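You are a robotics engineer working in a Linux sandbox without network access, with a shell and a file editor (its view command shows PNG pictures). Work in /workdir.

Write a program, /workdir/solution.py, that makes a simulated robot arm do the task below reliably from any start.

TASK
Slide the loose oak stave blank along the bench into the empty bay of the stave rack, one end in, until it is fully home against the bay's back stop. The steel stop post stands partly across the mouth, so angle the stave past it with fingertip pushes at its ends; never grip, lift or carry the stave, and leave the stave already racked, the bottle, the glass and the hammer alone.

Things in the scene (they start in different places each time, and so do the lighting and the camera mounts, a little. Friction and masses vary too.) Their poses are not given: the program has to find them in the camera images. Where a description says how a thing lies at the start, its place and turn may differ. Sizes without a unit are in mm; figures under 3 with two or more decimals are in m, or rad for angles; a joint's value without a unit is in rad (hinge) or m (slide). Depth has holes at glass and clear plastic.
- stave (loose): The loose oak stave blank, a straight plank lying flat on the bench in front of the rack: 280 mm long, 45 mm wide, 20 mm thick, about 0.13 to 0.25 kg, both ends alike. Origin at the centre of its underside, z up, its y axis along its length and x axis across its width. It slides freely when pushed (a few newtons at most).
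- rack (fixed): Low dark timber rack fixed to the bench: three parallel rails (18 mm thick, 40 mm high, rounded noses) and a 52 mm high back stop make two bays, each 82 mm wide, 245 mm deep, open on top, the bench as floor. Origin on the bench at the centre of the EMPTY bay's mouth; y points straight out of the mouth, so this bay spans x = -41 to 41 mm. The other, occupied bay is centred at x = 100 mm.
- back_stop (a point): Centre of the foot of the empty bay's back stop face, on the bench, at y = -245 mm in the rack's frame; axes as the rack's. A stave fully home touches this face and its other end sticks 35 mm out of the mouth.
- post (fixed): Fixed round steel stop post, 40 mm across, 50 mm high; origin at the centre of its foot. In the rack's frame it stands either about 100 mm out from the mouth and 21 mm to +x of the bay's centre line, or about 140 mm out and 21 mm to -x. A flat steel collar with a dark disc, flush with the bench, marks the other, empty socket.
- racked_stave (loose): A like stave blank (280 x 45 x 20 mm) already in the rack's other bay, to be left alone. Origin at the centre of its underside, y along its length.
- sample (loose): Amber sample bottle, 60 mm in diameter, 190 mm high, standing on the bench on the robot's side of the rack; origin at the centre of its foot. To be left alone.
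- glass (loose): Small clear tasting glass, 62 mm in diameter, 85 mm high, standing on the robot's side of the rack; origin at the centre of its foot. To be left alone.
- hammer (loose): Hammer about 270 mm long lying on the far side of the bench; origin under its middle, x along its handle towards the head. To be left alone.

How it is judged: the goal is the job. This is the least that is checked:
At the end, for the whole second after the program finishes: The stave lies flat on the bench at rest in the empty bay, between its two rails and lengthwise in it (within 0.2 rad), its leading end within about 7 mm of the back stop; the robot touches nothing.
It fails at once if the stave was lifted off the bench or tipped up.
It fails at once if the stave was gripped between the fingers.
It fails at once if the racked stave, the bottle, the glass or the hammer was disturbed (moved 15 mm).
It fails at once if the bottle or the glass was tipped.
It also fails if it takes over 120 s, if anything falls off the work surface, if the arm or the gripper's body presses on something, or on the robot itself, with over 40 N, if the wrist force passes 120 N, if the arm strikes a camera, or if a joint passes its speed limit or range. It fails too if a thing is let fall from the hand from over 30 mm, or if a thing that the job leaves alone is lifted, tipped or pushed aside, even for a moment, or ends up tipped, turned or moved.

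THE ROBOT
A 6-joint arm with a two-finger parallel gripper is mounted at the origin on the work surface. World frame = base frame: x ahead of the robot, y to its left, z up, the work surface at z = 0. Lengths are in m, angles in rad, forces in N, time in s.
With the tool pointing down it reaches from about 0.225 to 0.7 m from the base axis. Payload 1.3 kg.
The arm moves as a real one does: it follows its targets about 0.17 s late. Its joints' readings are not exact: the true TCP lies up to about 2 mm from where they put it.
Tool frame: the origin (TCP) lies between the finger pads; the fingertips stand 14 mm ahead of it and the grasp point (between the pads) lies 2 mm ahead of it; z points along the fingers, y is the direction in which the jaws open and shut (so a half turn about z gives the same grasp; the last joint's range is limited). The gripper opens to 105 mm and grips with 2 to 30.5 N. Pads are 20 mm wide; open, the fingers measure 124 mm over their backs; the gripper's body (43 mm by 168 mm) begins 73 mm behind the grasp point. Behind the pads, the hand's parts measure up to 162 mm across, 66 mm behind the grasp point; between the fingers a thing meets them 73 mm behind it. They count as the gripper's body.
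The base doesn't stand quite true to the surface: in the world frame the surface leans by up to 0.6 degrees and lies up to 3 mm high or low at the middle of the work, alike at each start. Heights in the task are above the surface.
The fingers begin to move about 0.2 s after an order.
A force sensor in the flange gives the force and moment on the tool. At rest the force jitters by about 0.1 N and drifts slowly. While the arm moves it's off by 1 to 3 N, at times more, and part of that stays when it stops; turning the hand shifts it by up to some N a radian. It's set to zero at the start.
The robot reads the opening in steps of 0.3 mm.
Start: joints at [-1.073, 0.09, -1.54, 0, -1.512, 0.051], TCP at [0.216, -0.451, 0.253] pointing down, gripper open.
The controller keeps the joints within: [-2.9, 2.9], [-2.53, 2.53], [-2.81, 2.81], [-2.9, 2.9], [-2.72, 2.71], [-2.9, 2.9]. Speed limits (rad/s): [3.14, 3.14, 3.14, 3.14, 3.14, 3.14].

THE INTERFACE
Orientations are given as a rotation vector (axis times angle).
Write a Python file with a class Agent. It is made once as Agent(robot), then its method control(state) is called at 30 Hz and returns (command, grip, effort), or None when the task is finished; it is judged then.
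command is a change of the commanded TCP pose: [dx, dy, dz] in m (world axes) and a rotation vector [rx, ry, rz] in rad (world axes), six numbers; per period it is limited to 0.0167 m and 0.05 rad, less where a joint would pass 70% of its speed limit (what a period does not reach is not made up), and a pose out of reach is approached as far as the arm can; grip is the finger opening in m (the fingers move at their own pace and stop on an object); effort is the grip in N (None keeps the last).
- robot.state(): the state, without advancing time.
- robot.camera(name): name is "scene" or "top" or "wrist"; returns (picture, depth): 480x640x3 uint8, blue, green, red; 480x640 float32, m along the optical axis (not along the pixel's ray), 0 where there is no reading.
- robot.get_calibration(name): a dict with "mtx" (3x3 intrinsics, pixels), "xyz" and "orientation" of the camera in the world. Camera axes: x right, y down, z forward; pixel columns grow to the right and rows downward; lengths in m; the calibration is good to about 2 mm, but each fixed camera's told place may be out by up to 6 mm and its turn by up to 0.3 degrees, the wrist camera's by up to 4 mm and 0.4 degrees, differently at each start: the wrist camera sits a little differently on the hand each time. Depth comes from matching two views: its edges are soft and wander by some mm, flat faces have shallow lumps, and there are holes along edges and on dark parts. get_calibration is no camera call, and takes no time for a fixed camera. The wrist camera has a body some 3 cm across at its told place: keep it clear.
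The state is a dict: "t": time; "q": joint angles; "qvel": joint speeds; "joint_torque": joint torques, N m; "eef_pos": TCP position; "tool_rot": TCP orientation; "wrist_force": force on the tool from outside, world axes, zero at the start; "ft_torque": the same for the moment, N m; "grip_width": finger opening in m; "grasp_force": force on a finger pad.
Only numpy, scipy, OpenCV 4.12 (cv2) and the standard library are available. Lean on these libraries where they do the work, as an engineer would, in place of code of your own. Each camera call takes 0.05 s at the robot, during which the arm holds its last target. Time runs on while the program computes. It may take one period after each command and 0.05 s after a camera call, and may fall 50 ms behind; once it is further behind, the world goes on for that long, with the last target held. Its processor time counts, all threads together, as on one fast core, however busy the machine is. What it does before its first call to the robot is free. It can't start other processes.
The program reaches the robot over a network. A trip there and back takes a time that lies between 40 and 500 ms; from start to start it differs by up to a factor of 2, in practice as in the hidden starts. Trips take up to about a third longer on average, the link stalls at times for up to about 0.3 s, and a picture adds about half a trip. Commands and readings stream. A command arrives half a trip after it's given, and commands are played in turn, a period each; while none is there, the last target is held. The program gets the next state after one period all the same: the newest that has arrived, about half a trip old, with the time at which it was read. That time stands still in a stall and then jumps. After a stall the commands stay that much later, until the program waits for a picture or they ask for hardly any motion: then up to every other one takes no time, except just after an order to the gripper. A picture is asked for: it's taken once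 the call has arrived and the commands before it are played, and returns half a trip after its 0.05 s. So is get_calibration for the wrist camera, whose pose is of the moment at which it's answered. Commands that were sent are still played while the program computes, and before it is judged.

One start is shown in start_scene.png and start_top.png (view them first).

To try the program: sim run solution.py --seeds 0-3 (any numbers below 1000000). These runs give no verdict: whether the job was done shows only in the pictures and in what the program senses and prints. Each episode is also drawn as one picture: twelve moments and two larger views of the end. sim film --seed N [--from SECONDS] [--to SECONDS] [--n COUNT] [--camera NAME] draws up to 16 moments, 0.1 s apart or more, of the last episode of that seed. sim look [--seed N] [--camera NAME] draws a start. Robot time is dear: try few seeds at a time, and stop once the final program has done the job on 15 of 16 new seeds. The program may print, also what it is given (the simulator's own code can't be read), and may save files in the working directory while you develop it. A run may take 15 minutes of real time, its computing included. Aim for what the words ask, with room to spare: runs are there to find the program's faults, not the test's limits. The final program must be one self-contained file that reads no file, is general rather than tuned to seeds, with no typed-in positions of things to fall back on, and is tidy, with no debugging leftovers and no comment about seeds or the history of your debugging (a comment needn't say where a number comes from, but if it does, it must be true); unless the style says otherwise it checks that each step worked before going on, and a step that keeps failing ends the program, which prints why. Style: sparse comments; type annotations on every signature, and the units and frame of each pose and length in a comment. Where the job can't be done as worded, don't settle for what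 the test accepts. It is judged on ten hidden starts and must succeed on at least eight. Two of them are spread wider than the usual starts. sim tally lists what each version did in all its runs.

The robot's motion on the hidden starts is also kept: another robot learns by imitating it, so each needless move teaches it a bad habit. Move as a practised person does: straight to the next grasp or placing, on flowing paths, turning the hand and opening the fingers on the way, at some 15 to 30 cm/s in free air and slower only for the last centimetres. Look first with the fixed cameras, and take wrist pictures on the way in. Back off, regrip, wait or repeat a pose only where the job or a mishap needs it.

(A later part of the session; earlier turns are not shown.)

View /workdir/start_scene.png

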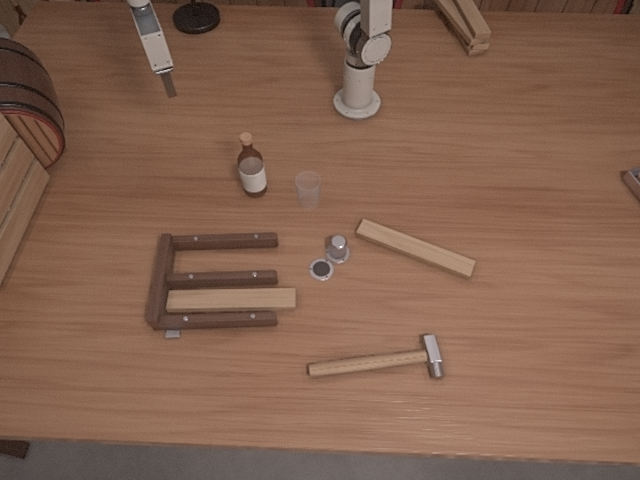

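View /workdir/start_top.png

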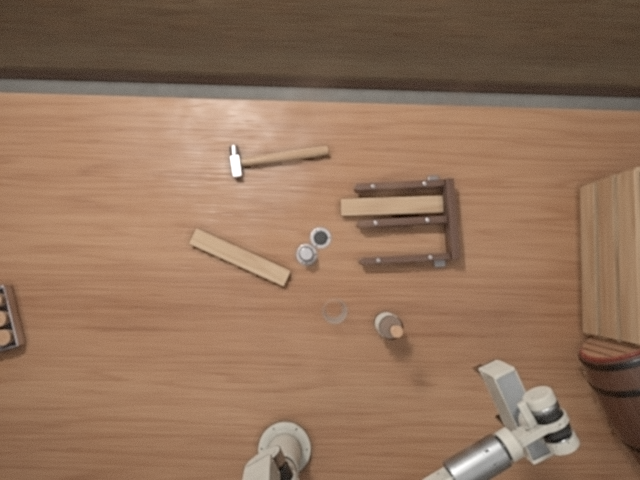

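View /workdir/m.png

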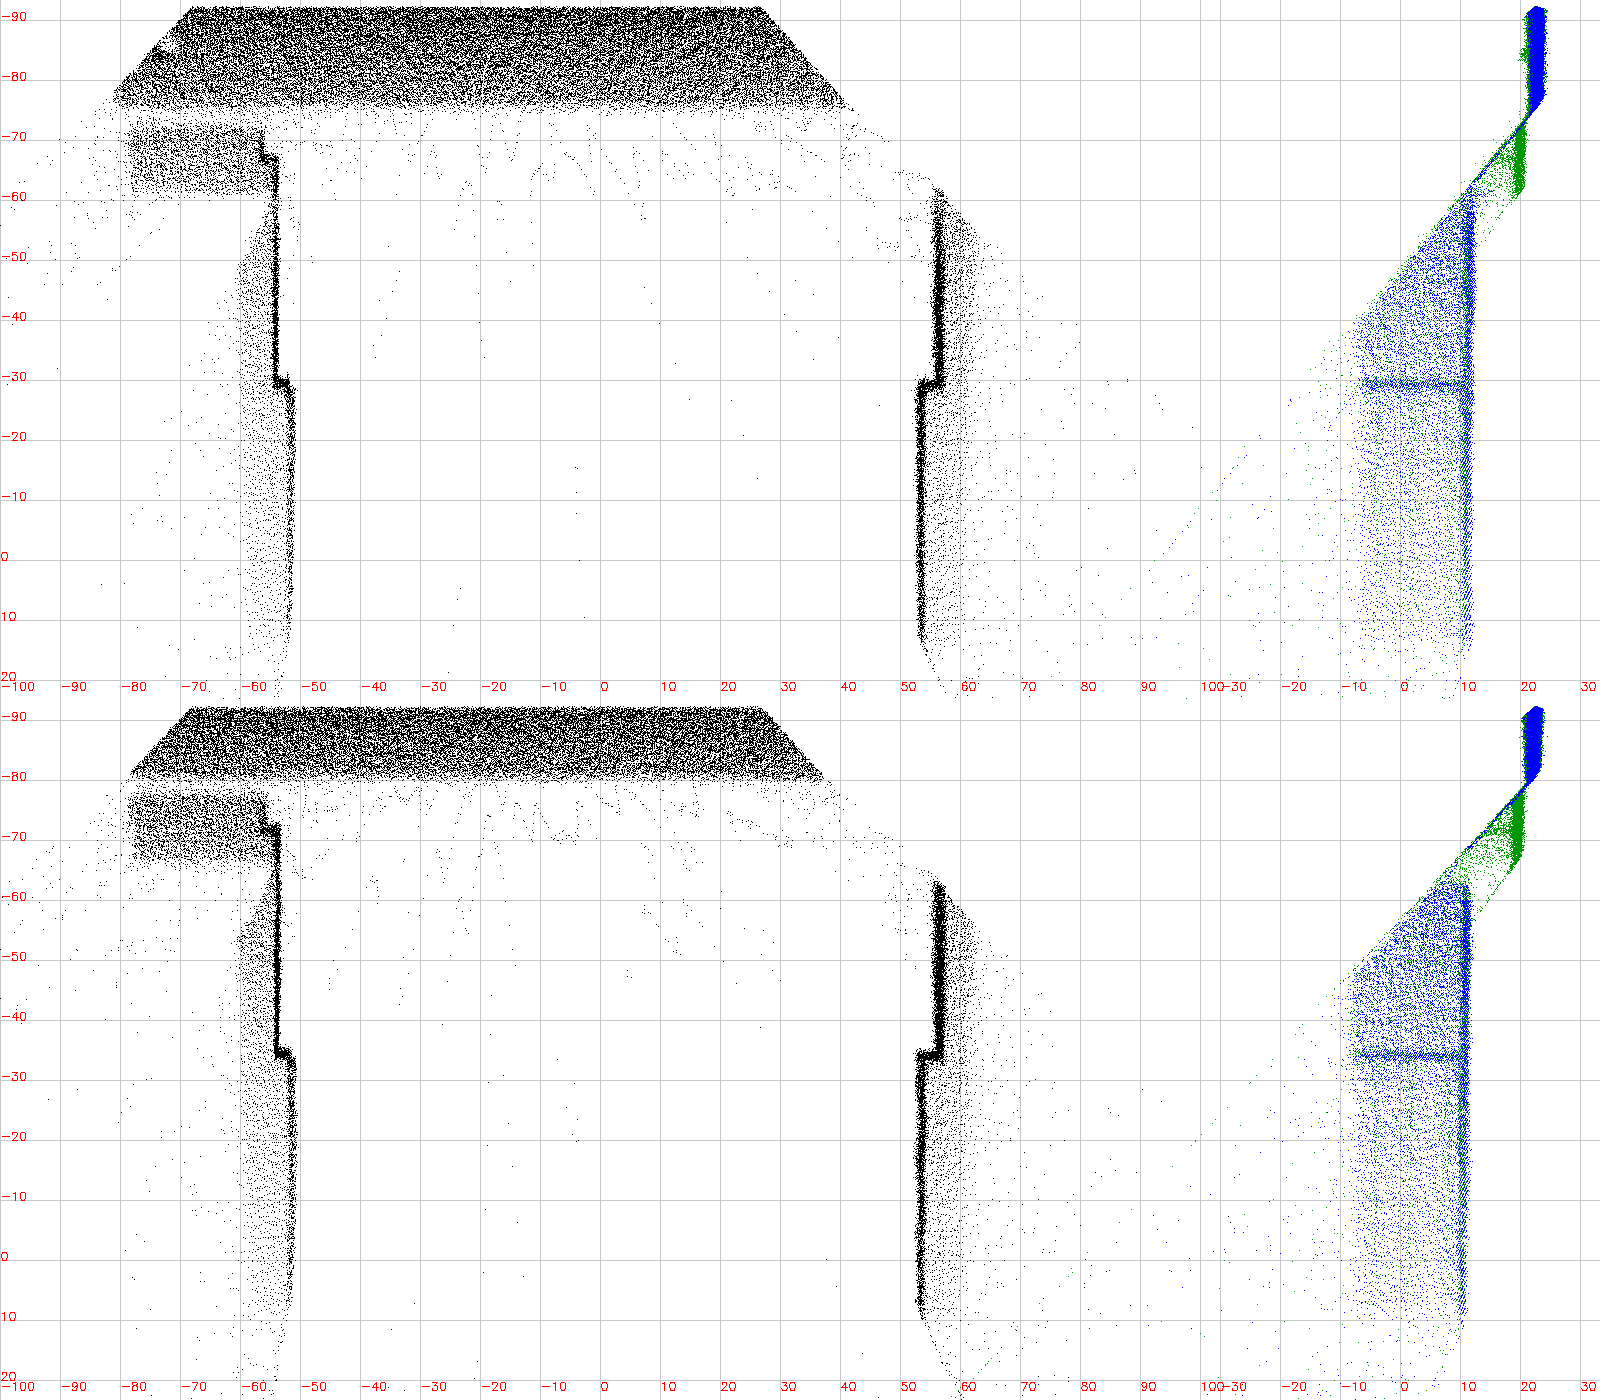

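```bash
cd /workdir; cat > base.py <<'E'
"""Slide the loose stave past the post into the rack's empty bay with fingertip pushes.

The stave's ends are nudged sideways as far as needed; then both fingertips, slightly
apart, bear on its rear end face and steer it home in one stroke.
"""
from __future__ import annotations

from collections.abc import Callable, Generator, Iterator
from dataclasses import dataclass
from typing import Any, NamedTuple

import cv2
import numpy as np
from scipy.ndimage import map_coordinates
from scipy.optimize import least_squares
from scipy.spatial.transform import Rotation

# Lengths are in m, angles in rad, forces in N and times in s throughout.
# A point in the bench plane is a complex number x + iy; heights are above the bench.
Array = np.ndarray
Shape = Callable[[Array], Array]  # points in a thing's own frame -> signed distance to it, m
Command = tuple[list[float], float, float]

# Stave frame: origin at its centre, x along it towards the leading end (m).
STAVE_LENGTH, STAVE_WIDTH, STAVE_HEIGHT = 0.280, 0.045, 0.020
# Rack frame: origin in the empty bay's mouth, y out of the mouth (m).
RAIL_XS, RAIL_RADIUS, RAIL_HEIGHT = (-0.05, 0.05, 0.15), 0.009, 0.040
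BAY_DEPTH, BAY_WIDTH, STOP_THICKNESS = 0.245, 0.082, 0.024
SOCKETS = (0.021 + 0.100j, -0.021 + 0.140j)
POST_RADIUS, POST_HEIGHT = 0.020, 0.050  # m
GLASS_RADIUS, GLASS_HEIGHT = 0.031, 0.085  # m
# Tool frame (m).
TIP_AHEAD, FINGER_WIDTH, FINGER_THICKNESS, OPENING = 0.014, 0.020, 0.008, 0.022
FINGER_SPAN = OPENING + 2 * FINGER_THICKNESS
# Bench map: world position of its first cell and cell size (m); rows (y) and columns (x).
MAP_ORIGIN, MAP_CELL, MAP_SHAPE = 0.1 - 0.65j, 0.005, (260, 160)

PERIOD = 1 / 30  # s


class Abort(Exception):
    """A step failed for good."""


class Pose(NamedTuple):
    """Pose, or array of poses, in the bench plane."""
    at: Any  # origin in the parent frame, m
    yaw: Any  # direction of the x axis in the parent frame, rad

    def outward(self, points: Any) -> Any:
        return self.at + points * np.exp(1j * self.yaw)

    def inward(self, points: Any) -> Any:
        return (points - self.at) * np.exp(-1j * self.yaw)


def wrap(angle: float) -> float:
    return (angle + np.pi) % (2 * np.pi) - np.pi


def box(points: Array, size_x: float, size_y: float) -> Array:
    """Signed distance (m) to a rectangle centred on the origin of the points' frame."""
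    dx, dy = np.abs(points.real) - size_x / 2, np.abs(points.imag) - size_y / 2
    return np.hypot(np.maximum(dx, 0), np.maximum(dy, 0)) + np.minimum(np.maximum(dx, dy), 0)


def stave_shape(points: Array) -> Array:
    return box(points, STAVE_LENGTH, STAVE_WIDTH)


def post_shape(points: Array) -> Array:
    return np.abs(points) - POST_RADIUS


def rails_shape(points: Array) -> Array:
    across = np.min([np.abs(points.real - x) for x in RAIL_XS], axis=0)
    return np.hypot(across, points.imag - np.clip(points.imag, -BAY_DEPTH, 0)) - RAIL_RADIUS


def rack_shape(points: Array) -> Array:
    stop_centre = RAIL_XS[1] - 1j * (BAY_DEPTH + STOP_THICKNESS / 2)
    stop = box(points - stop_centre, np.ptp(RAIL_XS) + 2 * RAIL_RADIUS, STOP_THICKNESS)
    return np.minimum(rails_shape(points), stop)


def pixel_rays(intrinsics: Array) -> Array:
    """Each pixel's ray in the camera frame, per m of depth."""
    rows, cols = np.mgrid[:480, :640]
    pixels = np.dstack([cols, rows, np.ones_like(rows)])
    return (pixels @ np.linalg.inv(intrinsics).T).astype(np.float32)


class View:
    """A depth picture, turned into heights above the bench."""

    def __init__(self, depth: Array, rays: Array, eye: Array, turn: Rotation) -> None:
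        # eye (m) and turn: the camera's pose in the world frame
        self.eye = np.asarray(eye)
        self.rays = cv2.transform(rays, turn.as_matrix())
        self.holes = depth <= 0
        weight = cv2.GaussianBlur((~self.holes).astype(np.float32), (5, 5), 0.9)
        depth = cv2.GaussianBlur(depth, (5, 5), 0.9) / np.where(weight > 0.15, weight, np.nan)
        self.points = self.rays * depth[..., None] + self.eye.astype(np.float32)  # world, m
        sample = self.points[::6, ::6].reshape(-1, 3)
        sample = sample[np.abs(sample[:, 2]) < 0.03]
        design = np.column_stack([sample[:, :2], np.ones(len(sample))])
        self.plane = np.array([0, 0, np.median(sample[:, 2])])  # world: z = plane . (x, y, 1), m
        for band in (0.010, 0.006, 0.004):
            near = np.abs(design @ self.plane - sample[:, 2]) < band
            self.plane = np.linalg.lstsq(design[near], sample[near, 2], rcond=None)[0]
        self.ground = self.points[..., 0] + 1j * self.points[..., 1]  # world, m
        self.height = self.points[..., 2] - self.bench_z(self.ground)

    def bench_z(self, points: Any) -> Any:
        """World z (m) of the bench under world points."""
        return self.plane[0] * points.real + self.plane[1] * points.imag + self.plane[2]

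    def cast(self, rays: Array, height: float) -> Array:
        """World points (m) at which rays pass a height."""
        drop = self.bench_z(complex(*self.eye[:2])) + height - self.eye[2]
        reach = drop / (rays[:, 2] - rays[:, :2] @ self.plane[:2])
        return complex(*self.eye[:2]) + reach * (rays[:, 0] + 1j * rays[:, 1])

    def outline(self, level: float, top: float) -> Array:
        """Rays along the contour at a height, each as world points (m) from there up to top."""
        taller = cv2.dilate((self.height > top + 0.018).astype(np.uint8), np.ones((13, 13)))
        excess = np.where(taller, np.nan, self.height - level)
        found = []
        for a, b in ((np.s_[:-1], np.s_[1:]), (np.s_[:, :-1], np.s_[:, 1:])):
            cross = excess[a] * excess[b] < 0
            share = (excess[a][cross] / (excess[a][cross] - excess[b][cross]))[:, None]
            found.append(self.rays[a][cross] * (1 - share) + self.rays[b][cross] * share)
        return np.array([self.cast(np.vstack(found), h) for h in np.linspace(level, top, 3)])


def fit(outline: Array, shape: Shape, guess: Pose, reach: float) -> tuple[Pose, int]:
    """World pose of a shape up to reach (m) from a guess, and how many rays graze it."""
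    def moved(x: Array) -> Pose:
        return Pose(guess.at + complex(x[0], x[1]), guess.yaw + x[2])

    def misses(x: Array, rays: Array) -> Array:
        return shape(moved(x).inward(rays)).min(axis=0) - x[3]

    def residuals(x: Array, rays: Array) -> Array:
        return np.concatenate([misses(x, rays), x * [0.3, 0.3, 0.03, 2.0]])

    x = np.zeros(4)  # world shift (m), turn (rad), swelling of the soft outline (m)
    outline = outline[:, np.abs(misses(x, outline)) < 2 * reach]
    for gate in (reach, 0.008, 0.005):
        rays = outline[:, np.abs(misses(x, outline)) < gate]
        x = least_squares(residuals, x, args=(rays,), loss="soft_l1", f_scale=0.002,
                          x_scale=[1, 1, 10, 1], ftol=1e-4).x
    fit.last = x, misses(x, rays).std()
    return moved(x), int(np.sum(np.abs(misses(x, outline)) < 0.003))


def cells(points: Array) -> Array:
    """Bench map rows and columns of world points (m)."""
    scaled = (points - MAP_ORIGIN) / MAP_CELL
    return np.array([scaled.imag, scaled.real])


def chart(points: Array) -> Array:
    """Bench map that is 1 in the cells holding any of these world points (m)."""
    edges = [np.arange(n + 1) - 0.5 for n in MAP_SHAPE]
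    return (np.histogram2d(*cells(points), edges)[0] > 0).astype(np.float32)


def search(bench_map: Array, shape: Shape, radius: float, yaws: Array) -> tuple[Pose, float]:
    """Best world pose of a shape that fits within radius (m), and its match from 0 to 1."""
    half = int(radius / MAP_CELL) + 3
    rows, cols = np.mgrid[-half:half + 1, -half:half + 1] * MAP_CELL
    matches = []
    for yaw in yaws:
        distance = shape(Pose(0, yaw).inward(cols + 1j * rows))
        inside, around = distance < 0, (distance > MAP_CELL) & (distance < 3 * MAP_CELL)
        kernel = (inside / inside.sum() - around / around.sum()).astype(np.float32)
        _, score, _, cell = cv2.minMaxLoc(
            cv2.filter2D(bench_map, -1, kernel, borderType=cv2.BORDER_CONSTANT))
        matches.append((Pose(MAP_ORIGIN + MAP_CELL * complex(*cell), yaw), score))
    return max(matches, key=lambda match: match[1])
E
cat > t1.py <<'E'
from base import *
import pickle,glob,time
cv2.setNumThreads(1)
def survey(v):
    rack,s=search(chart(v.ground[(v.height>.03)&(v.height<.06)]),rack_shape,.32,np.radians(np.arange(0,360,5)))
    rack,n=fit(v.outline(.028,RAIL_HEIGHT),rack_shape,rack,.015);print('rack',np.round(rack,4),round(s,2),n,fit.last[0][3].round(4),fit.last[1].round(4))
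    hi=v.ground[(v.height>.04)&(v.height<.06)]
    so=max(rack.outward(np.array(SOCKETS)),key=lambda p:(abs(hi-p)<.02).sum())
    post,n=fit(v.outline(.028,POST_HEIGHT),post_shape,Pose(so,0),.015);print('  post',np.round(rack.inward(post.at),4),n,fit.last[0][3].round(4))
    g=v.ground[abs(v.height-.02)<.008];g=g[box(rack.inward(g)-(.1-.11j),.12,.33)>0]
    st,s=search(chart(g),stave_shape,.145,np.radians(np.arange(-180,0,4)))
    st,n=fit(v.outline(.01,STAVE_HEIGHT),stave_shape,st,.015);print('  stave',np.round(rack.inward(st.outward(np.array([.14,-.14]))),4),np.degrees(wrap(st.yaw-rack.yaw+np.pi/2)).round(2),round(s,2),n,fit.last[0][3].round(4),fit.last[1].round(4))
    return rack,post,st
if __name__=='__main__':
  o=np.full((1300,900,3),255,'u1')
  for f in sorted(glob.glob('data/g_*')):
    d=pickle.load(open(f,'rb'))
    for n in('top','scene'):
        im,dep,c=d[n];r=pixel_rays(c['mtx']);t=time.time();v=View(dep,r,c['xyz'],Rotation.from_rotvec(c['orientation']));t1=time.time()
        rack,post,st=survey(v);print(n,t1-t,time.time()-t1)
        if n=='top':
            for p in rack.inward(v.outline(.028,.04)[1]):
                cv2.circle(o,(int(300+p.real*3000),int(850+p.imag*3000)),1,(0,0,0))
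  y,x=np.mgrid[:1300,:900];o[abs(rack_shape((x-300+1j*(y-850))/3000))<.0003]=(0,0,255)
  cv2.imwrite('m.png',o)
E
OMP_NUM_THREADS=1 python3 t1.py
```

View /workdir/m.png

```text
rack [0.5344-0.007j 0.1081+0.j   ] 0.86 740 -0.0013 0.0017
  post (0.0219+0.0976j) 58 -0.0016
  stave [-0.0248+0.1892j  0.0294+0.4639j] -11.16 0.96 269 0.0003 0.0014
top 0.028608083724975586 0.6104118824005127
rack [0.5377-0.0169j 0.1121+0.j    ] 0.92 897 -0.0008 0.0013
  post (0.0243+0.098j) 68 -0.0027
  stave [-0.023+0.1904j  0.032+0.4649j] -11.32 0.97 291 -0.0008 0.0013
scene 0.01967620849609375 0.6268863677978516
rack [0.5401-0.176j 6.1805+0.j   ] 0.87 707 -0.0013 0.0017
  post (0.0209+0.1055j) 60 -0.0008
  stave [-0.0329+0.1958j -0.0128+0.4751j] -4.13 0.97 276 -0.0002 0.0012
top 0.030223369598388672 0.7800259590148926
rack [0.529 -0.177j 6.1868+0.j   ] 0.91 811 -0.0008 0.0016
  post (0.022+0.1068j) 68 -0.0021
  stave [-0.0298+0.1991j -0.0092+0.4783j] -4.21 0.98 309 -0.0009 0.0016
scene 0.025515079498291016 0.7632603645324707
rack [0.5218-0.2093j 6.1791+0.j    ] 0.89 704 -0.0013 0.0018
  post (-0.0219+0.1432j) 58 -0.0007
  stave [ 0.0638+0.2087j -0.0647+0.4574j] 27.33 0.98 302 -0.0004 0.0014
top 0.025739669799804688 0.6399867534637451
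rack [0.5224-0.2133j 6.1844+0.j    ] 0.92 810 -0.0003 0.0017
  post (-0.0213+0.146j) 68 -0.0013
  stave [ 0.0638+0.2113j -0.0674+0.4587j] 27.95 0.98 323 -0.0002 0.0014
scene 0.027534008026123047 0.6591935157775879
rack [0.421 -0.1285j 0.0173+0.j    ] 0.86 679 -0.0017 0.0019
  post (0.0182+0.1004j) 58 -0.0012
  stave [ 0.0343+0.1958j -0.0344+0.4672j] 14.2 0.98 270 0.0004 0.0016
top 0.015012741088867188 0.6752796173095703
rack [0.4201-0.1282j 0.0234+0.j    ] 0.81 707 -0.0001 0.0018
  post (0.0202+0.1016j) 70 -0.0013
  stave [ 0.0338+0.1958j -0.0305+0.4683j] 13.29 0.93 259 -0.0004 0.0019
scene 0.026732444763183594 0.6945042610168457
rack [0.4836-0.0513j 6.2226+0.j    ] 0.81 680 -0.0016 0.0019
  post (0.0171+0.0964j) 60 -0.0012
  stave [ 0.0383+0.2034j -0.0727+0.4605j] 23.35 0.96 308 0.0006 0.0014
top 0.024489402770996094 0.7318558692932129
rack [0.4834-0.0549j 6.2308+0.j    ] 0.86 786 -0.0003 0.0017
  post (0.02+0.0971j) 68 -0.0018
  stave [ 0.0366+0.2024j -0.0722+0.4604j] 22.87 0.93 291 -0.0002 0.0016
scene 0.021118640899658203 0.7055175304412842
rack [ 0.5196-0.0392j -0.0202+0.j    ] 0.9 708 -0.0015 0.0017
  post (0.0248+0.1001j) 58 -0.0016
  stave [ 0.0667+0.1831j -0.021 +0.4491j] 18.24 0.98 294 -0.0004 0.0012
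top 0.020686864852905273 0.6402797698974609
rack [ 0.5238-0.039j -0.0263+0.j   ] 0.89 794 -0.0001 0.0017
  post (0.0235+0.0999j) 72 -0.0014
  stave [ 0.0666+0.1815j -0.0234+0.4466j] 18.75 0.95 298 -0.0002 0.0016
scene 0.015824317932128906 0.641287088394165
```

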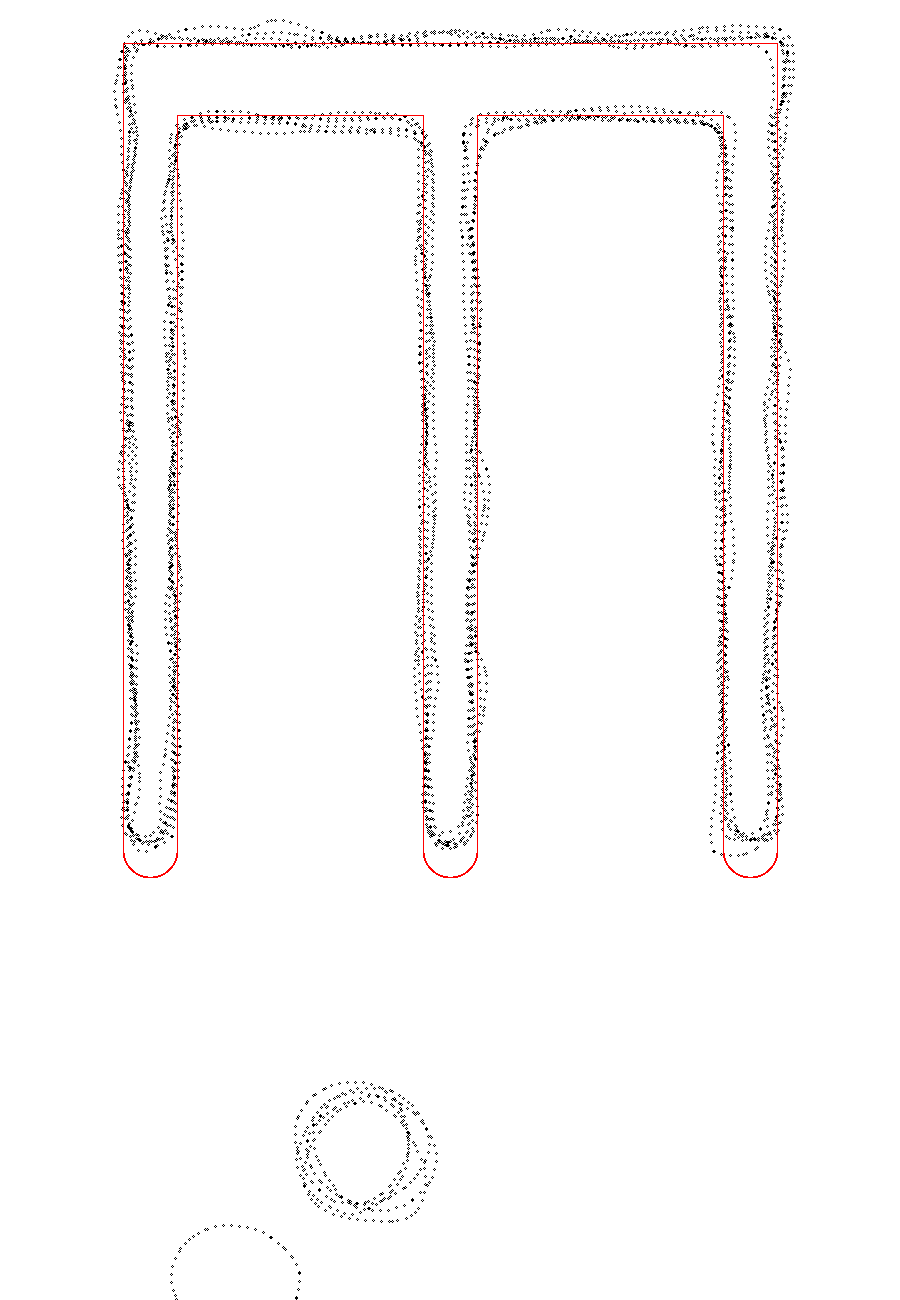

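```bash
cd /workdir; sed -i 's/    return np.hypot(across, points.imag - np.clip(points.imag, -BAY_DEPTH, 0)) - RAIL_RADIUS/    beyond = points.imag - np.clip(points.imag, -BAY_DEPTH, -RAIL_RADIUS)\n    return np.hypot(across, beyond) - RAIL_RADIUS/' base.py; grep -n beyond base.py
cat > exp_tail.py <<'E'

import pickle, time
def tool_turn(yaw, lean=0.):
    return Rotation.from_euler("ZX",[yaw,np.pi+lean])
class Agent:
    def __init__(s, robot):
        s.robot=robot; s.gen=s.run(); s.log=[]; s.pics=[]
    def control(s, st):
        s.state=st
        c=next(s.gen,None)
        s.log.append((st,s.pos.copy(),s.turn.as_rotvec(),s.tag))
        if c is None: pickle.dump((s.log,s.pics),open('/workdir/data/exp.pkl','wb'))
        return c
    def send(s,row):
        turn=tool_turn(row[3]); c=[*(row[:3]-s.pos),*(turn*s.turn.inv()).as_rotvec()]
        s.pos=row[:3].copy(); s.turn=turn; s.row=row
        return c,OPENING,30.
    def glide(s,way):
        way=np.array(way,float); pts=np.vstack([s.row,way[:,:4]]); d=np.diff(pts,axis=0)
        t=np.r_[0,np.cumsum(np.maximum(np.linalg.norm(d[:,:3],axis=1)/way[:,4],abs(d[:,3])/1.0))]
        w=np.hanning(13)[1:-1]; tt=np.arange(-9,t[-1]/PERIOD+11)*PERIOD
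        for row in np.array([np.convolve(np.interp(tt,t,p),w/w.sum(),'valid') for p in pts.T]).T:
            yield s.send(row)
    def snap(s,tag,names=('wrist','scene')):
        s.tag='hold'
        for i in range(8): yield s.send(s.row)
        d={'tag':tag,'row':s.row}
        for n in names:
            d[n]=s.robot.camera(n)
        d['state']=s.robot.state(); s.pics.append(d); s.tag='after '+tag
    def run(s):
        st=s.state; s.pos=np.array(st['eef_pos']); s.turn=Rotation.from_rotvec(st['tool_rot']); s.tag='start'
        x=s.turn.apply([1,0,0]); s.row=np.r_[s.pos,np.arctan2(x[1],x[0])]
        cal={n:s.robot.get_calibration(n) for n in('top','scene','wrist')}
        s.pics.append({'cal':cal,'state':s.robot.state()})
        yield from s.snap('init',('top','scene'))
        def view(n):
            c=cal[n]; return View(s.pics[-1][n][1],pixel_rays(c['mtx']),c['xyz'],Rotation.from_rotvec(c['orientation']))
        def stave(v,guess=None):
            if guess is None:
                g=v.ground[abs(v.height-.02)<.008]; guess,_=search(chart(g[g.imag>0]),stave_shape,.145,np.radians(np.arange(-140,-40,4)))
            return fit(v.outline(.01,.02),stave_shape,guess,.04)[0]
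        a,b=stave(view('top')),stave(view('scene')); off=(a.at-b.at)/2
        p=Pose(b.at+off,b.yaw); z=-.003+.010+TIP_AHEAD
        W=lambda q,z,yaw,v:[q.real,q.imag,z,yaw,v]
        c=.12+1j*(.0225+.019)
        yield from s.glide([W(.4-.12j,.25,-1.3,.25),W(p.outward(.2),.17,p.yaw,.25)])
        yield from s.snap('look')
        way=[W(p.outward(c+.012j),.07,p.yaw,.2),W(p.outward(c+.012j),z,p.yaw,.1),W(p.outward(c),z,p.yaw,.05)]
        piv=p.outward(-.11)
        for a in np.linspace(0,-.27,10)[1:]:
            q=Pose(piv+(p.at-piv)*np.exp(1j*a),p.yaw+a); way.append(W(q.outward(c),z,q.yaw,.07))
        yield from s.glide(way)
        yield from s.snap('side')
        b=stave(view('scene'),q); p=Pose(b.at+off,b.yaw); print(q,p)
        yield from s.glide([W(q.outward(c+.008j),z,q.yaw,.05),W(q.outward(c+.01j),.07,q.yaw,.15),W(p.outward(-.165),.07,p.yaw,.25)])
        yield from s.snap('hover')
        yield from s.glide([W(p.outward(-.165),z,p.yaw,.1),W(p.outward(-.14),z,p.yaw,.05)])
        p=Pose(p.outward(.01),p.yaw)
        yield from s.snap('seated')
        for k,L in((-4,.04),(3,.04),(0,.05)):
            way=[]
            for i in range(10):
                f=p.outward(.11+L/10); y=p.yaw+k*L/10; p=Pose(f-.11*np.exp(1j*y),y); way.append(W(p.outward(-.15),z,y,.07))
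            yield from s.glide(way)
            yield from s.snap(f'k{k}')
E
cat base.py exp_tail.py > exp.py; sim run exp.py --seeds 5
```

```text
77:    beyond = points.imag - np.clip(points.imag, -BAY_DEPTH, -RAIL_RADIUS)
78:    return np.hypot(across, beyond) - RAIL_RADIUS
seed 5: ran (21.94 s, 0.31 s of it while the program computed)
  peaks (forces smoothed over 0.04 s; joint_speed as a share of its limit): {'wrist_N': 0.96, 'joint_speed': 0.23}
  printed:
    Pose(at=np.complex128(0.4561141459420616+0.27256172761696573j), yaw=np.float64(-1.4925934570516026)) Pose(at=np.complex128(0.4635280029989318+0.27226136045519017j), yaw=np.float64(-1.5189971333049337))
seed 5 drawn, picture: /workdir/pics/film_7_5.png
1 run
```

View /workdir/pics/film_7_5.png

```bash
cd /workdir; cat > t2.py <<'E'
from base import *
import pickle
log,pics=pickle.load(open('data/exp.pkl','rb'))
cal=pics[0]['cal'];st=pics[0]['state'];T=Rotation.from_rotvec(st['tool_rot'])
he=T.inv().apply(cal['wrist']['xyz']-st['eef_pos']);hr=T.inv()*Rotation.from_rotvec(cal['wrist']['orientation'])
wr=pixel_rays(cal['wrist']['mtx']);ims=[];g=None;prev=None
for d in pics[1:]:
    c=cal['scene'];v=View(d['scene'][1],pixel_rays(c['mtx']),c['xyz'],Rotation.from_rotvec(c['orientation']))
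    if g is None:
        q=v.ground[abs(v.height-.02)<.008]; g,_=search(chart(q[q.imag>0]),stave_shape,.145,np.radians(np.arange(-140,-40,4)))
    for i in range(3):g,n=fit(v.outline(.01,.02),stave_shape,g,.05 if i<2 else .01)
    st=d['state'];T=Rotation.from_rotvec(st['tool_rot']);x=T.apply([1,0,0]);H=Pose(complex(*st['eef_pos'][:2]),np.arctan2(x[1],x[0]))
    print(d['tag'],'cmd err',((st['eef_pos']-d['row'][:3])*1000).round(1),round(H.yaw-d['row'][3],4),'grip',st['grip_width'],'scene',np.round(g,4),'in hand',np.round(H.inward(g.outward(-.14))*1000,1),round(g.yaw-H.yaw,4))
    if prev:
        da=g.yaw-prev.yaw;mid=Pose(0,prev.yaw+da/2).inward(g.at-prev.at);print('   move',np.round(mid,4),round(da,3),'pivot x',round(-mid.imag/da,3))
    prev=g
    if 'wrist' in d:
        w=View(d['wrist'][1],wr,st['eef_pos']+T.apply(he),T*hr)
        o=w.outline(.01,.02);p,n=fit(o,stave_shape,g,.015)
        print('   wrist',np.round(p,4),n,fit.last[0][3].round(4),fit.last[1].round(4),'in hand',np.round(H.inward(p.outward(np.array([-.14,.12])))*1000,1),round(p.yaw-H.yaw,4),'plane',w.plane.round(4),w.bench_z(H.at).round(4),np.nanmedian(w.height[stave_shape(p.inward(w.ground))<-.005]))
        h=cv2.applyColorMap(np.clip((np.nan_to_num(w.height)+.01)/.07*255,0,255).astype('u1'),cv2.COLORMAP_TURBO);h[w.holes]=0
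        ims.append(cv2.resize(np.hstack([d['wrist'][0],h]),None,fx=.7,fy=.7))
ims.append(ims[0]*0)
cv2.imwrite('m.png',np.vstack([np.hstack(ims[i:i+2]) for i in range(0,8,2)]))
E
python3 t2.py
```

View /workdir/m.png

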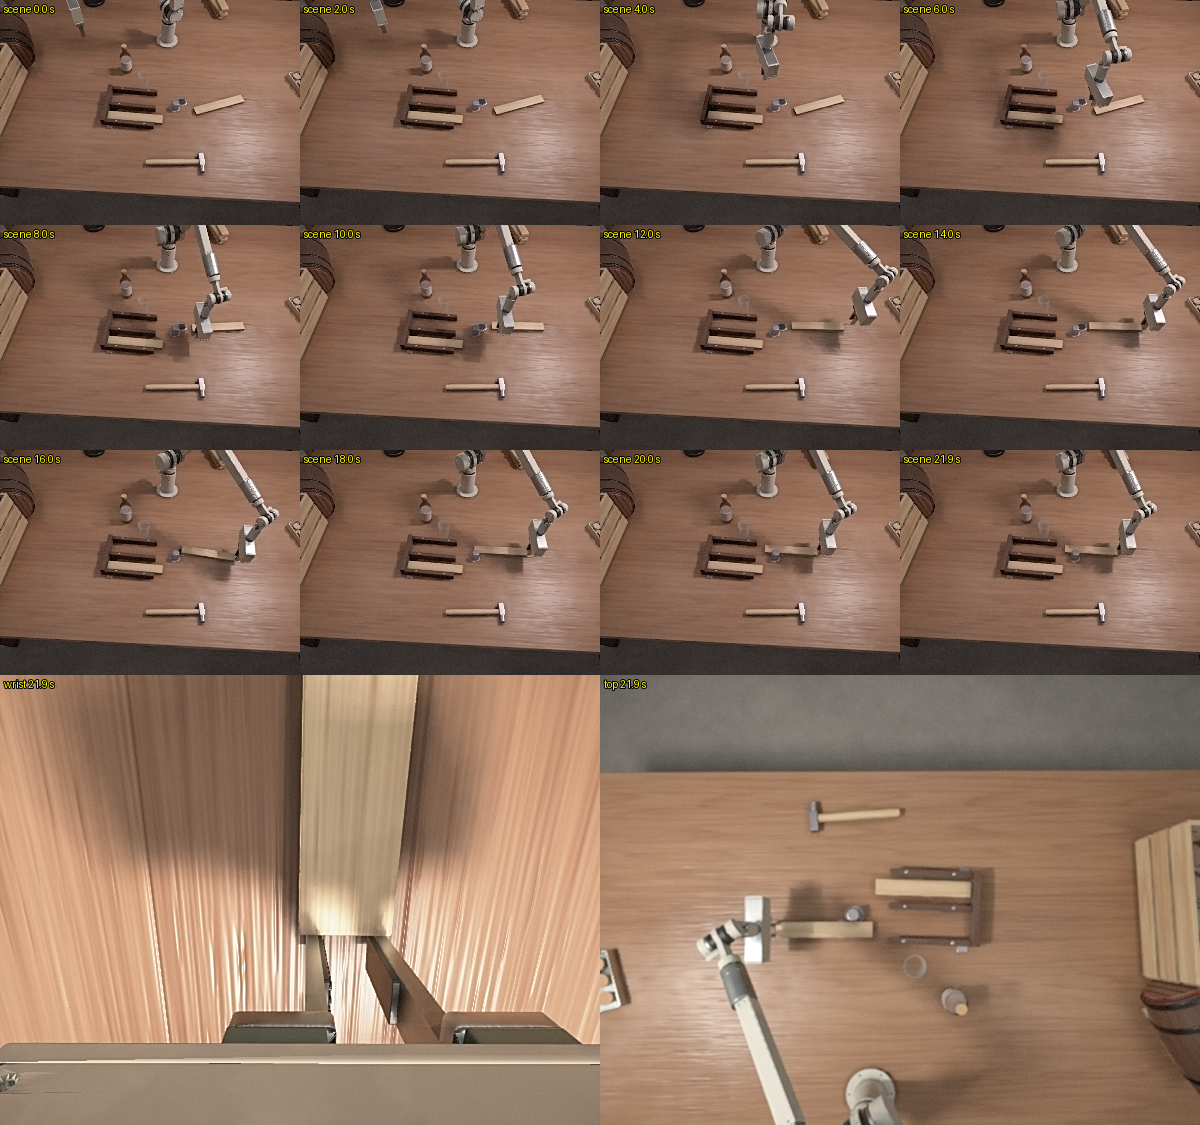

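```text
init cmd err [ 0.3 -0.6  1.2] -0.0 grip 0.02208 scene [ 0.484 +0.2763j -1.2226+0.j    ] in hand (-679.4+569.6j) -0.0986
look cmd err [ 0.2 -0.7  1.3] -0.0001 grip 0.02208 scene [ 0.484 +0.2757j -1.2227+0.j    ] in hand (-338.1-2.1j) 0.0001
   move (0.0006-0.0002j) -0.0 pivot x -2.562
   wrist [ 0.4826+0.2775j -1.2196+0.j    ] 103 -0.0 0.0004 in hand [-340.3-3.2j  -80.3-2.4j] 0.0032 plane [-0.0025 -0.006  -0.0035] -0.0054 0.020030731868021664
side cmd err [ 0.5 -1.   1.3] -0.0008 grip 0.02208 scene [ 0.4625+0.2697j -1.519 +0.j    ] in hand (-257.6-32.3j) -0.0256
   move (0.0016-0.0222j) -0.296 pivot x -0.075
   wrist [ 0.4518+0.2735j -1.4472+0.j    ] 330 0.0024 0.0015 in hand [-262.1-52.7j   -2.4-40.7j] 0.0462 plane [-0.0023 -0.0067 -0.0034] -0.0056 0.01986354724723218
hover cmd err [ 0.3 -0.7  1.3] -0.0001 grip 0.02208 scene [ 0.4612+0.2706j -1.5293+0.j    ] in hand (25.9-1.2j) -0.0102
   move (-0.001-0.0012j) -0.01 pivot x -0.115
   wrist [ 0.4592+0.2722j -1.5369+0.j    ] 583 -0.0003 0.0003 in hand [ 24.2-2.1j 284.2-6.7j] -0.0178 plane [-0.0009 -0.0081 -0.004 ] -0.0079 0.019942408648533205
seated cmd err [ 0.2 -0.5  1.3] -0.0001 grip 0.02208 scene [ 0.4646+0.257j -1.5261+0.j   ] in hand (14.8+1.1j) -0.007
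   move (0.0138+0.0027j) 0.003 pivot x -0.858
   wrist [ 0.4623+0.2592j -1.5315+0.j    ] 710 -0.0004 0.0008 in hand [ 12.5-0.3j 272.5-3.6j] -0.0125 plane [-0.    -0.007 -0.004] -0.0069 0.02022099734618707
k-4 cmd err [ 0.3 -0.5  1.3] 0.0001 grip 0.02208 scene [ 0.4786+0.2197j -1.6894+0.j    ] in hand (11.9-0.8j) -0.0105
   move (0.0367+0.0154j) -0.163 pivot x 0.094
   wrist [ 0.4768+0.2195j -1.6943+0.j    ] 720 -0.0004 0.0009 in hand [ 12.2-1.9j 272.2-5.9j] -0.0154 plane [-0.0002 -0.0068 -0.004 ] -0.0067 0.020222101705825706
k3 cmd err [ 0.4 -0.4  1.5] 0.0001 grip 0.02208 scene [ 0.4647+0.1762j -1.5849+0.j    ] in hand (15.9+2.4j) -0.026
   move (0.0443-0.011j) 0.105 pivot x 0.105
   wrist [ 0.4628+0.1798j -1.5721+0.j    ] 725 -0.0004 0.0009 in hand [ 12.3-1.2j 272.3-4.7j] -0.0132 plane [-0.0004 -0.0069 -0.004 ] -0.0065 0.020214129126835123
k0 cmd err [ 0.3 -0.5  1.3] 0.0001 grip 0.02208 scene [ 0.465 +0.1295j -1.5854+0.j    ] in hand (12.5+2.3j) -0.0264
   move (0.0467+0.001j) -0.001 pivot x 1.832
   wrist [ 0.4629+0.1295j -1.575 +0.j    ] 726 -0.0003 0.0009 in hand [ 12.5-1.2j 272.4-5.4j] -0.0161 plane [-0.0006 -0.0066 -0.0041] -0.0062 0.020211834863626627
```

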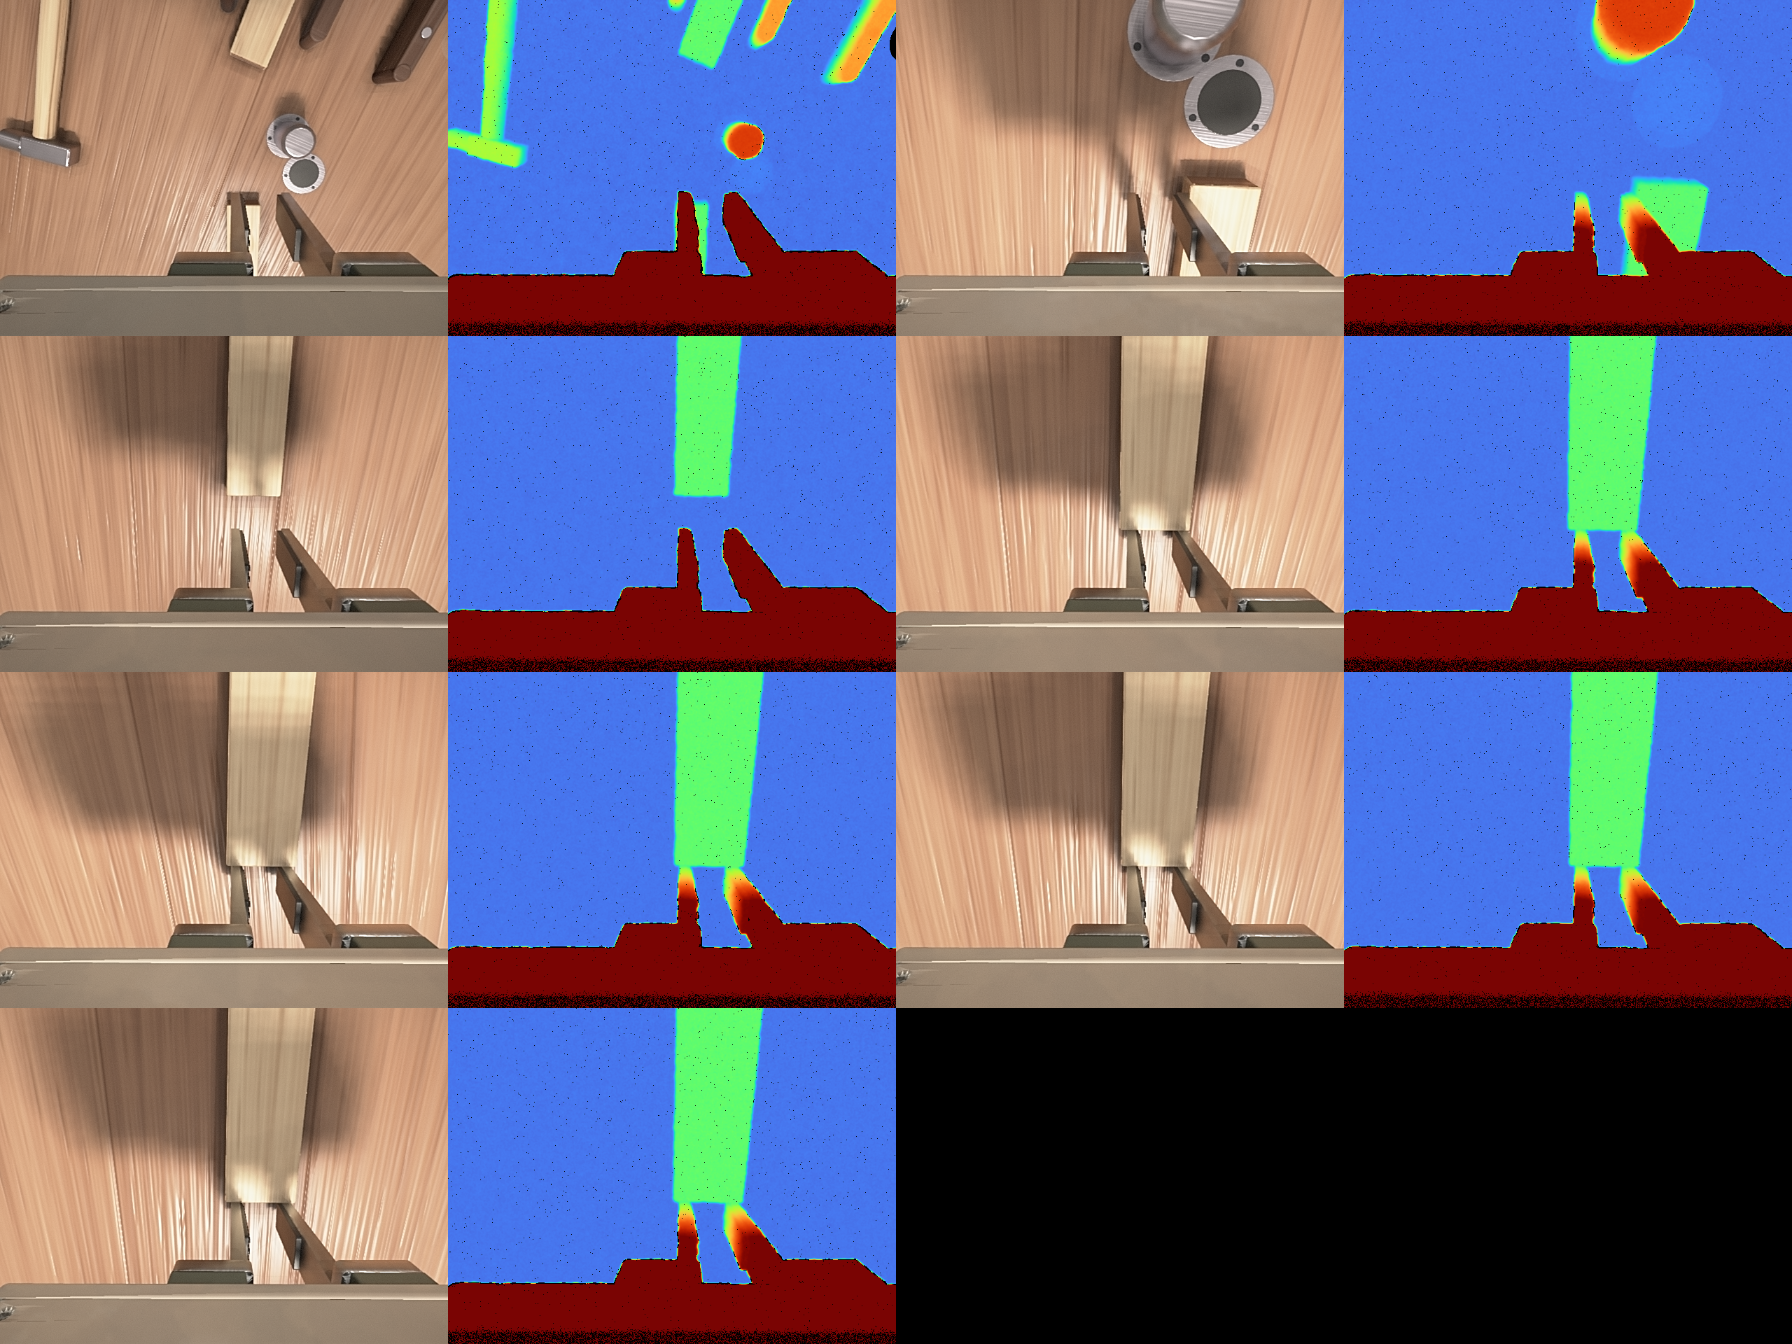

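```bash
cd /workdir; cat > t3.py <<'E'
from base import *
import pickle
log,pics=pickle.load(open('data/exp.pkl','rb'))
q=np.array([l[0]['q'] for l in log]);p=np.array([l[0]['eef_pos'] for l in log]);t=np.array([l[0]['t'] for l in log]);F=np.array([l[0]['wrist_force'] for l in log]);c=np.array([l[1] for l in log])
w=np.hypot(p[:,0],p[:,1])+1j*p[:,2]
A=np.c_[np.exp(-1j*q[:,1]),np.exp(-1j*(q[:,1]-q[:,2])),np.ones(len(q))]
s=np.linalg.lstsq(A,w,rcond=None)[0];print(s,abs(s),abs(A@s-w).max())
for z in(.02,.07,.1,.15):print(z,s[2].real+np.sqrt((abs(s[0])+abs(s[1]))**2-(z-s[2].imag)**2))
for i in range(0,len(q),8):print(round(t[i],2),log[i][3],q[i].round(2),((c[i]-p[i])*1000).round(1),F[i].round(1))
cal=pics[0]['cal'];st=pics[0]['state'];T=Rotation.from_rotvec(st['tool_rot'])
he=T.inv().apply(cal['wrist']['xyz']-st['eef_pos']);hr=T.inv()*Rotation.from_rotvec(cal['wrist']['orientation']);print(he,st['t'])
wr=pixel_rays(cal['wrist']['mtx'])
for d in pics[2:]:
    dep=d['wrist'][1];P=(hr.apply((wr*dep[...,None])[dep>0])+he)*1000
    m=(abs(P[:,0])<20)&(abs(P[:,1])<27)&(P[:,2]>-25)&(P[:,2]<0)
    out=[]
    for s in(1,-1):
        f=P[m&(P[:,1]*s>0)];x=np.percentile(f[:,0],85);ff=f[abs(f[:,0]-x)<1]
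        al=P[(abs(P[:,0]-x)<1)&(abs(P[:,1]*s-15)<8)&(abs(P[:,2])<25)]
        out+=[np.median(ff[:,0]),*np.percentile(ff[:,1],[2,98]),np.percentile(al[:,2],99.5)]
    print(d['tag'],np.round(out,1))
E
python3 t3.py
```

```text
[0.00041287+0.32702069j 0.00125067+0.47085182j 0.00108236-0.04396363j] [0.32702095 0.47085348 0.04397695] 0.0020767499205487615
0.02 0.7963887502403197
0.07 0.7907759026579373
0.1 0.7858613565874863
0.15 0.7750214470239276
0.0 hold [-1.07  0.09 -1.54  0.   -1.51  0.05] [0. 0. 0.] [0. 0. 0.]
0.38 after init [-1.07  0.09 -1.54  0.   -1.51  0.05] [0.  0.1 0. ] [ 0.  0. -0.]
1.67 after init [-1.07  0.09 -1.54  0.   -1.51  0.05] [15.9 29.8 -1.5] [-0.3 -0.3 -0.5]
1.95 after init [-1.06  0.07 -1.56 -0.   -1.51  0.08] [43.6 78.9 -1.6] [-0.6 -0.9  0.3]
2.22 after init [-0.96 -0.01 -1.65 -0.   -1.51  0.2 ] [49.7 90.7 -1.7] [ 0.2 -0.5  0.4]
2.48 after init [-0.83 -0.1  -1.73 -0.   -1.51  0.36] [50.5 93.6 -1.9] [ 0.2 -1.3 -0.1]
2.76 after init [-0.67 -0.16 -1.78 -0.   -1.51  0.55] [49.4 91.8 -2. ] [ 0.3 -0.7 -0.3]
3.02 after init [-0.51 -0.19 -1.81 -0.   -1.51  0.74] [49.6 91.5 -2.9] [ 0.6 -0.7  0.1]
3.28 after init [-0.36 -0.19 -1.81 -0.   -1.52  0.92] [ 57.1  89.3 -18.2] [-0.6  0.   1.2]
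3.55 after init [-0.2  -0.15 -1.79 -0.   -1.5   1.09] [ 61.   83.3 -32.1] [ 0.5 -1.2  0.2]
3.82 after init [-0.07 -0.07 -1.75 -0.   -1.46  1.2 ] [ 62.5  84.3 -34.3] [ 0.3 -0.7 -0.8]
4.09 after init [ 0.04  0.04 -1.68 -0.   -1.42  1.3 ] [ 62.4  84.4 -34.7] [ 0.2 -0.5  0.2]
4.36 after init [ 0.13  0.17 -1.59 -0.   -1.38  1.37] [ 36.   48.4 -21.5] [ 0.9 -0.1  0.8]
4.62 hold [ 0.2   0.28 -1.49 -0.   -1.37  1.42] [ 6.5  7.3 -5.5] [ 1.2  0.6 -0.1]
5.58 after look [ 0.21  0.31 -1.47 -0.   -1.37  1.43] [  3.1  14.4 -16. ] [ 0.3 -0.1  0.1]
5.83 after look [ 0.21  0.31 -1.47 -0.   -1.36  1.44] [ 10.6  46.7 -51.1] [-0.1 -1.   1.2]
6.1 after look [ 0.26  0.37 -1.46 -0.   -1.31  1.48] [ 13.1  55.1 -60.4] [-0.2 -0.2  0.3]
6.38 after look [ 0.31  0.45 -1.44 -0.   -1.25  1.54] [  6.3  27.1 -50.3] [ 0.2  0.1 -0.2]
6.65 after look [ 0.35  0.53 -1.42 -0.   -1.2   1.57] [ -0.4   2.3 -39.8] [1.1 0.1 0.4]
6.92 after look [ 0.35  0.56 -1.43 -0.   -1.15  1.58] [-14.3  -4.7 -19.4] [ 0.4 -0.  -0.2]
7.18 after look [ 0.35  0.57 -1.46 -0.   -1.12  1.58] [-22.5 -10.    0.5] [-0.1  0.2 -0.1]
7.45 after look [ 0.35  0.53 -1.52 -0.   -1.1   1.62] [-25.8 -12.2   0.1] [ 0.7 -0.4 -0.2]
7.7 after look [ 0.35  0.48 -1.58 -0.   -1.08  1.68] [-27.9 -10.6  -1.2] [ 1.1 -0.4 -0.3]
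7.97 after look [ 0.35  0.43 -1.65 -0.   -1.06  1.76] [-17.3  -4.9  -1.4] [ 1.9  0.6 -0.2]
8.25 hold [ 0.35  0.39 -1.71 -0.   -1.05  1.83] [-2.4  0.5 -1.5] [ 1.2  0.5 -0.1]
9.23 after side [ 0.35  0.38 -1.71 -0.   -1.05  1.84] [4.5 1.1 0. ] [ 1.5 -0.1  0.2]
9.48 after side [ 0.35  0.38 -1.71 -0.   -1.05  1.84] [ 8.9  1.7 29.6] [ 1.2 -0.2  0.2]
9.76 after side [ 0.35  0.39 -1.68 -0.   -1.08  1.84] [-4.4 35.6 37. ] [ 1.2  0.  -0.4]
10.02 after side [ 0.36  0.35 -1.65 -0.   -1.14  1.85] [-21.   93.5   6.4] [ 0.6 -1.   0.6]
10.3 after side [ 0.46  0.36 -1.62 -0.   -1.16  1.96] [-24.9 103.7  -5.4] [ 0.7 -0.4 -0.7]
10.57 after side [ 0.57  0.41 -1.56 -0.   -1.17  2.08] [-24.8 104.   -5.9] [ 0.5 -0.5  0.4]
10.81 after side [ 0.67  0.46 -1.48 -0.   -1.19  2.18] [-22.3  92.3  -6.1] [ 1.7  0.1 -0.7]
11.08 hold [ 0.77  0.55 -1.36 -0.   -1.22  2.28] [-8.1 28.2 -6.4] [1.5 0.6 0.4]
12.06 after hover [ 0.81  0.6  -1.3  -0.   -1.24  2.32] [-0.3  0.6 -2.9] [ 0.9 -0.1  0.2]
12.32 after hover [ 0.81  0.6  -1.3  -0.   -1.24  2.32] [ -0.3   0.6 -24.6] [ 0.9 -0.2  0.2]
12.58 after hover [ 0.81  0.61 -1.3  -0.   -1.22  2.32] [ -1.8  -2.9 -41.1] [ 0.9 -0.2  0.9]
12.85 after hover [ 0.81  0.64 -1.32 -0.   -1.18  2.33] [  0.3 -13.4 -16.3] [1.2 0.  0.3]
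13.12 after hover [ 0.8   0.65 -1.35 -0.   -1.15  2.32] [  2.5 -18.4   0.2] [ 0.9  0.6 -0.5]
13.38 hold [ 0.78  0.63 -1.38 -0.   -1.14  2.3 ] [ 0.8 -5.6  0.6] [ 0.6  0.4 -0.5]
14.34 after seated [ 0.78  0.61 -1.4  -0.   -1.13  2.3 ] [ 0.6 -0.2 -1.3] [ 0.9  0.6 -0.6]
14.61 after seated [ 0.78  0.61 -1.4  -0.   -1.13  2.3 ] [ 11.9 -10.4  -1.3] [ 0.8  0.6 -0.5]
14.87 after seated [ 0.76  0.61 -1.4  -0.   -1.13  2.3 ] [ 20.3 -18.2  -1.3] [0.6 0.5 0.4]
15.12 after seated [ 0.74  0.61 -1.39 -0.   -1.14  2.32] [ 19.7 -20.9  -3.3] [0.3 0.3 0.2]
15.41 hold [ 0.71  0.62 -1.38 -0.   -1.14  2.34] [  9.2 -10.3  -1.8] [0.7 0.4 0.1]
15.68 after k-4 [ 0.69  0.63 -1.38 -0.   -1.14  2.36] [ 1.6 -1.7 -1.4] [0.9 0.  0.4]
16.62 after k-4 [ 0.68  0.63 -1.38 -0.   -1.14  2.36] [-6.7 -6.2 -1.3] [0.6 0.7 0.4]
16.89 after k-4 [ 0.68  0.62 -1.38 -0.   -1.14  2.36] [-18.1 -18.8  -0. ] [1.4 0.8 0.6]
17.16 after k-4 [ 0.68  0.58 -1.45 -0.   -1.12  2.32] [-18.2 -20.7   0.1] [2.2 0.3 0.1]
17.42 hold [ 0.67  0.53 -1.51 -0.   -1.1   2.27] [ -9.6 -11.1  -1.2] [0.9 0.4 0.1]
17.65 after k3 [ 0.67  0.5  -1.56 -0.   -1.09  2.23] [-1.8 -1.4 -1.4] [ 0.6  0.2 -0.6]
18.65 after k3 [ 0.67  0.49 -1.57 -0.   -1.08  2.23] [-0.2 -8.9 -1.4] [1.3 0.5 0.3]
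18.88 after k3 [ 0.66  0.49 -1.57 -0.   -1.08  2.22] [  0.1 -25.8  -1.3] [1.  0.8 0.5]
19.18 after k3 [ 0.64  0.46 -1.61 -0.   -1.07  2.2 ] [  0.1 -27.   -1.3] [0.5 1.5 0.4]
19.42 hold [ 0.62  0.44 -1.64 -0.   -1.07  2.18] [ -0.2 -14.6  -1.3] [1.1 0.4 1. ]
19.73 after k0 [ 0.59  0.42 -1.66 -0.   -1.06  2.16] [-0.3 -0.6 -1.3] [1.2 0.8 0.6]
[ 0.07007354 -0.02012889 -0.13105348] 0.1083
look [ 13.2  13.1  21.2  12.2  13.5 -17.3 -10.5  12. ]
side [ 13.1  13.1  21.5  22.2  13.3 -17.2 -10.4  13.8]
hover [ 13.1  13.2  21.1  13.1  13.3 -17.5 -10.3  12. ]
seated [ 13.1  13.   21.3  12.5  13.4 -17.4 -10.2  17.3]
k-4 [ 13.1  12.9  21.4  11.7  13.4 -17.3 -10.3  17. ]
k3 [ 13.1  13.1  21.3  11.5  13.4 -17.3 -10.3  13.5]
k0 [ 13.1  13.   21.4  10.9  13.4 -17.2 -10.1  17.8]
```

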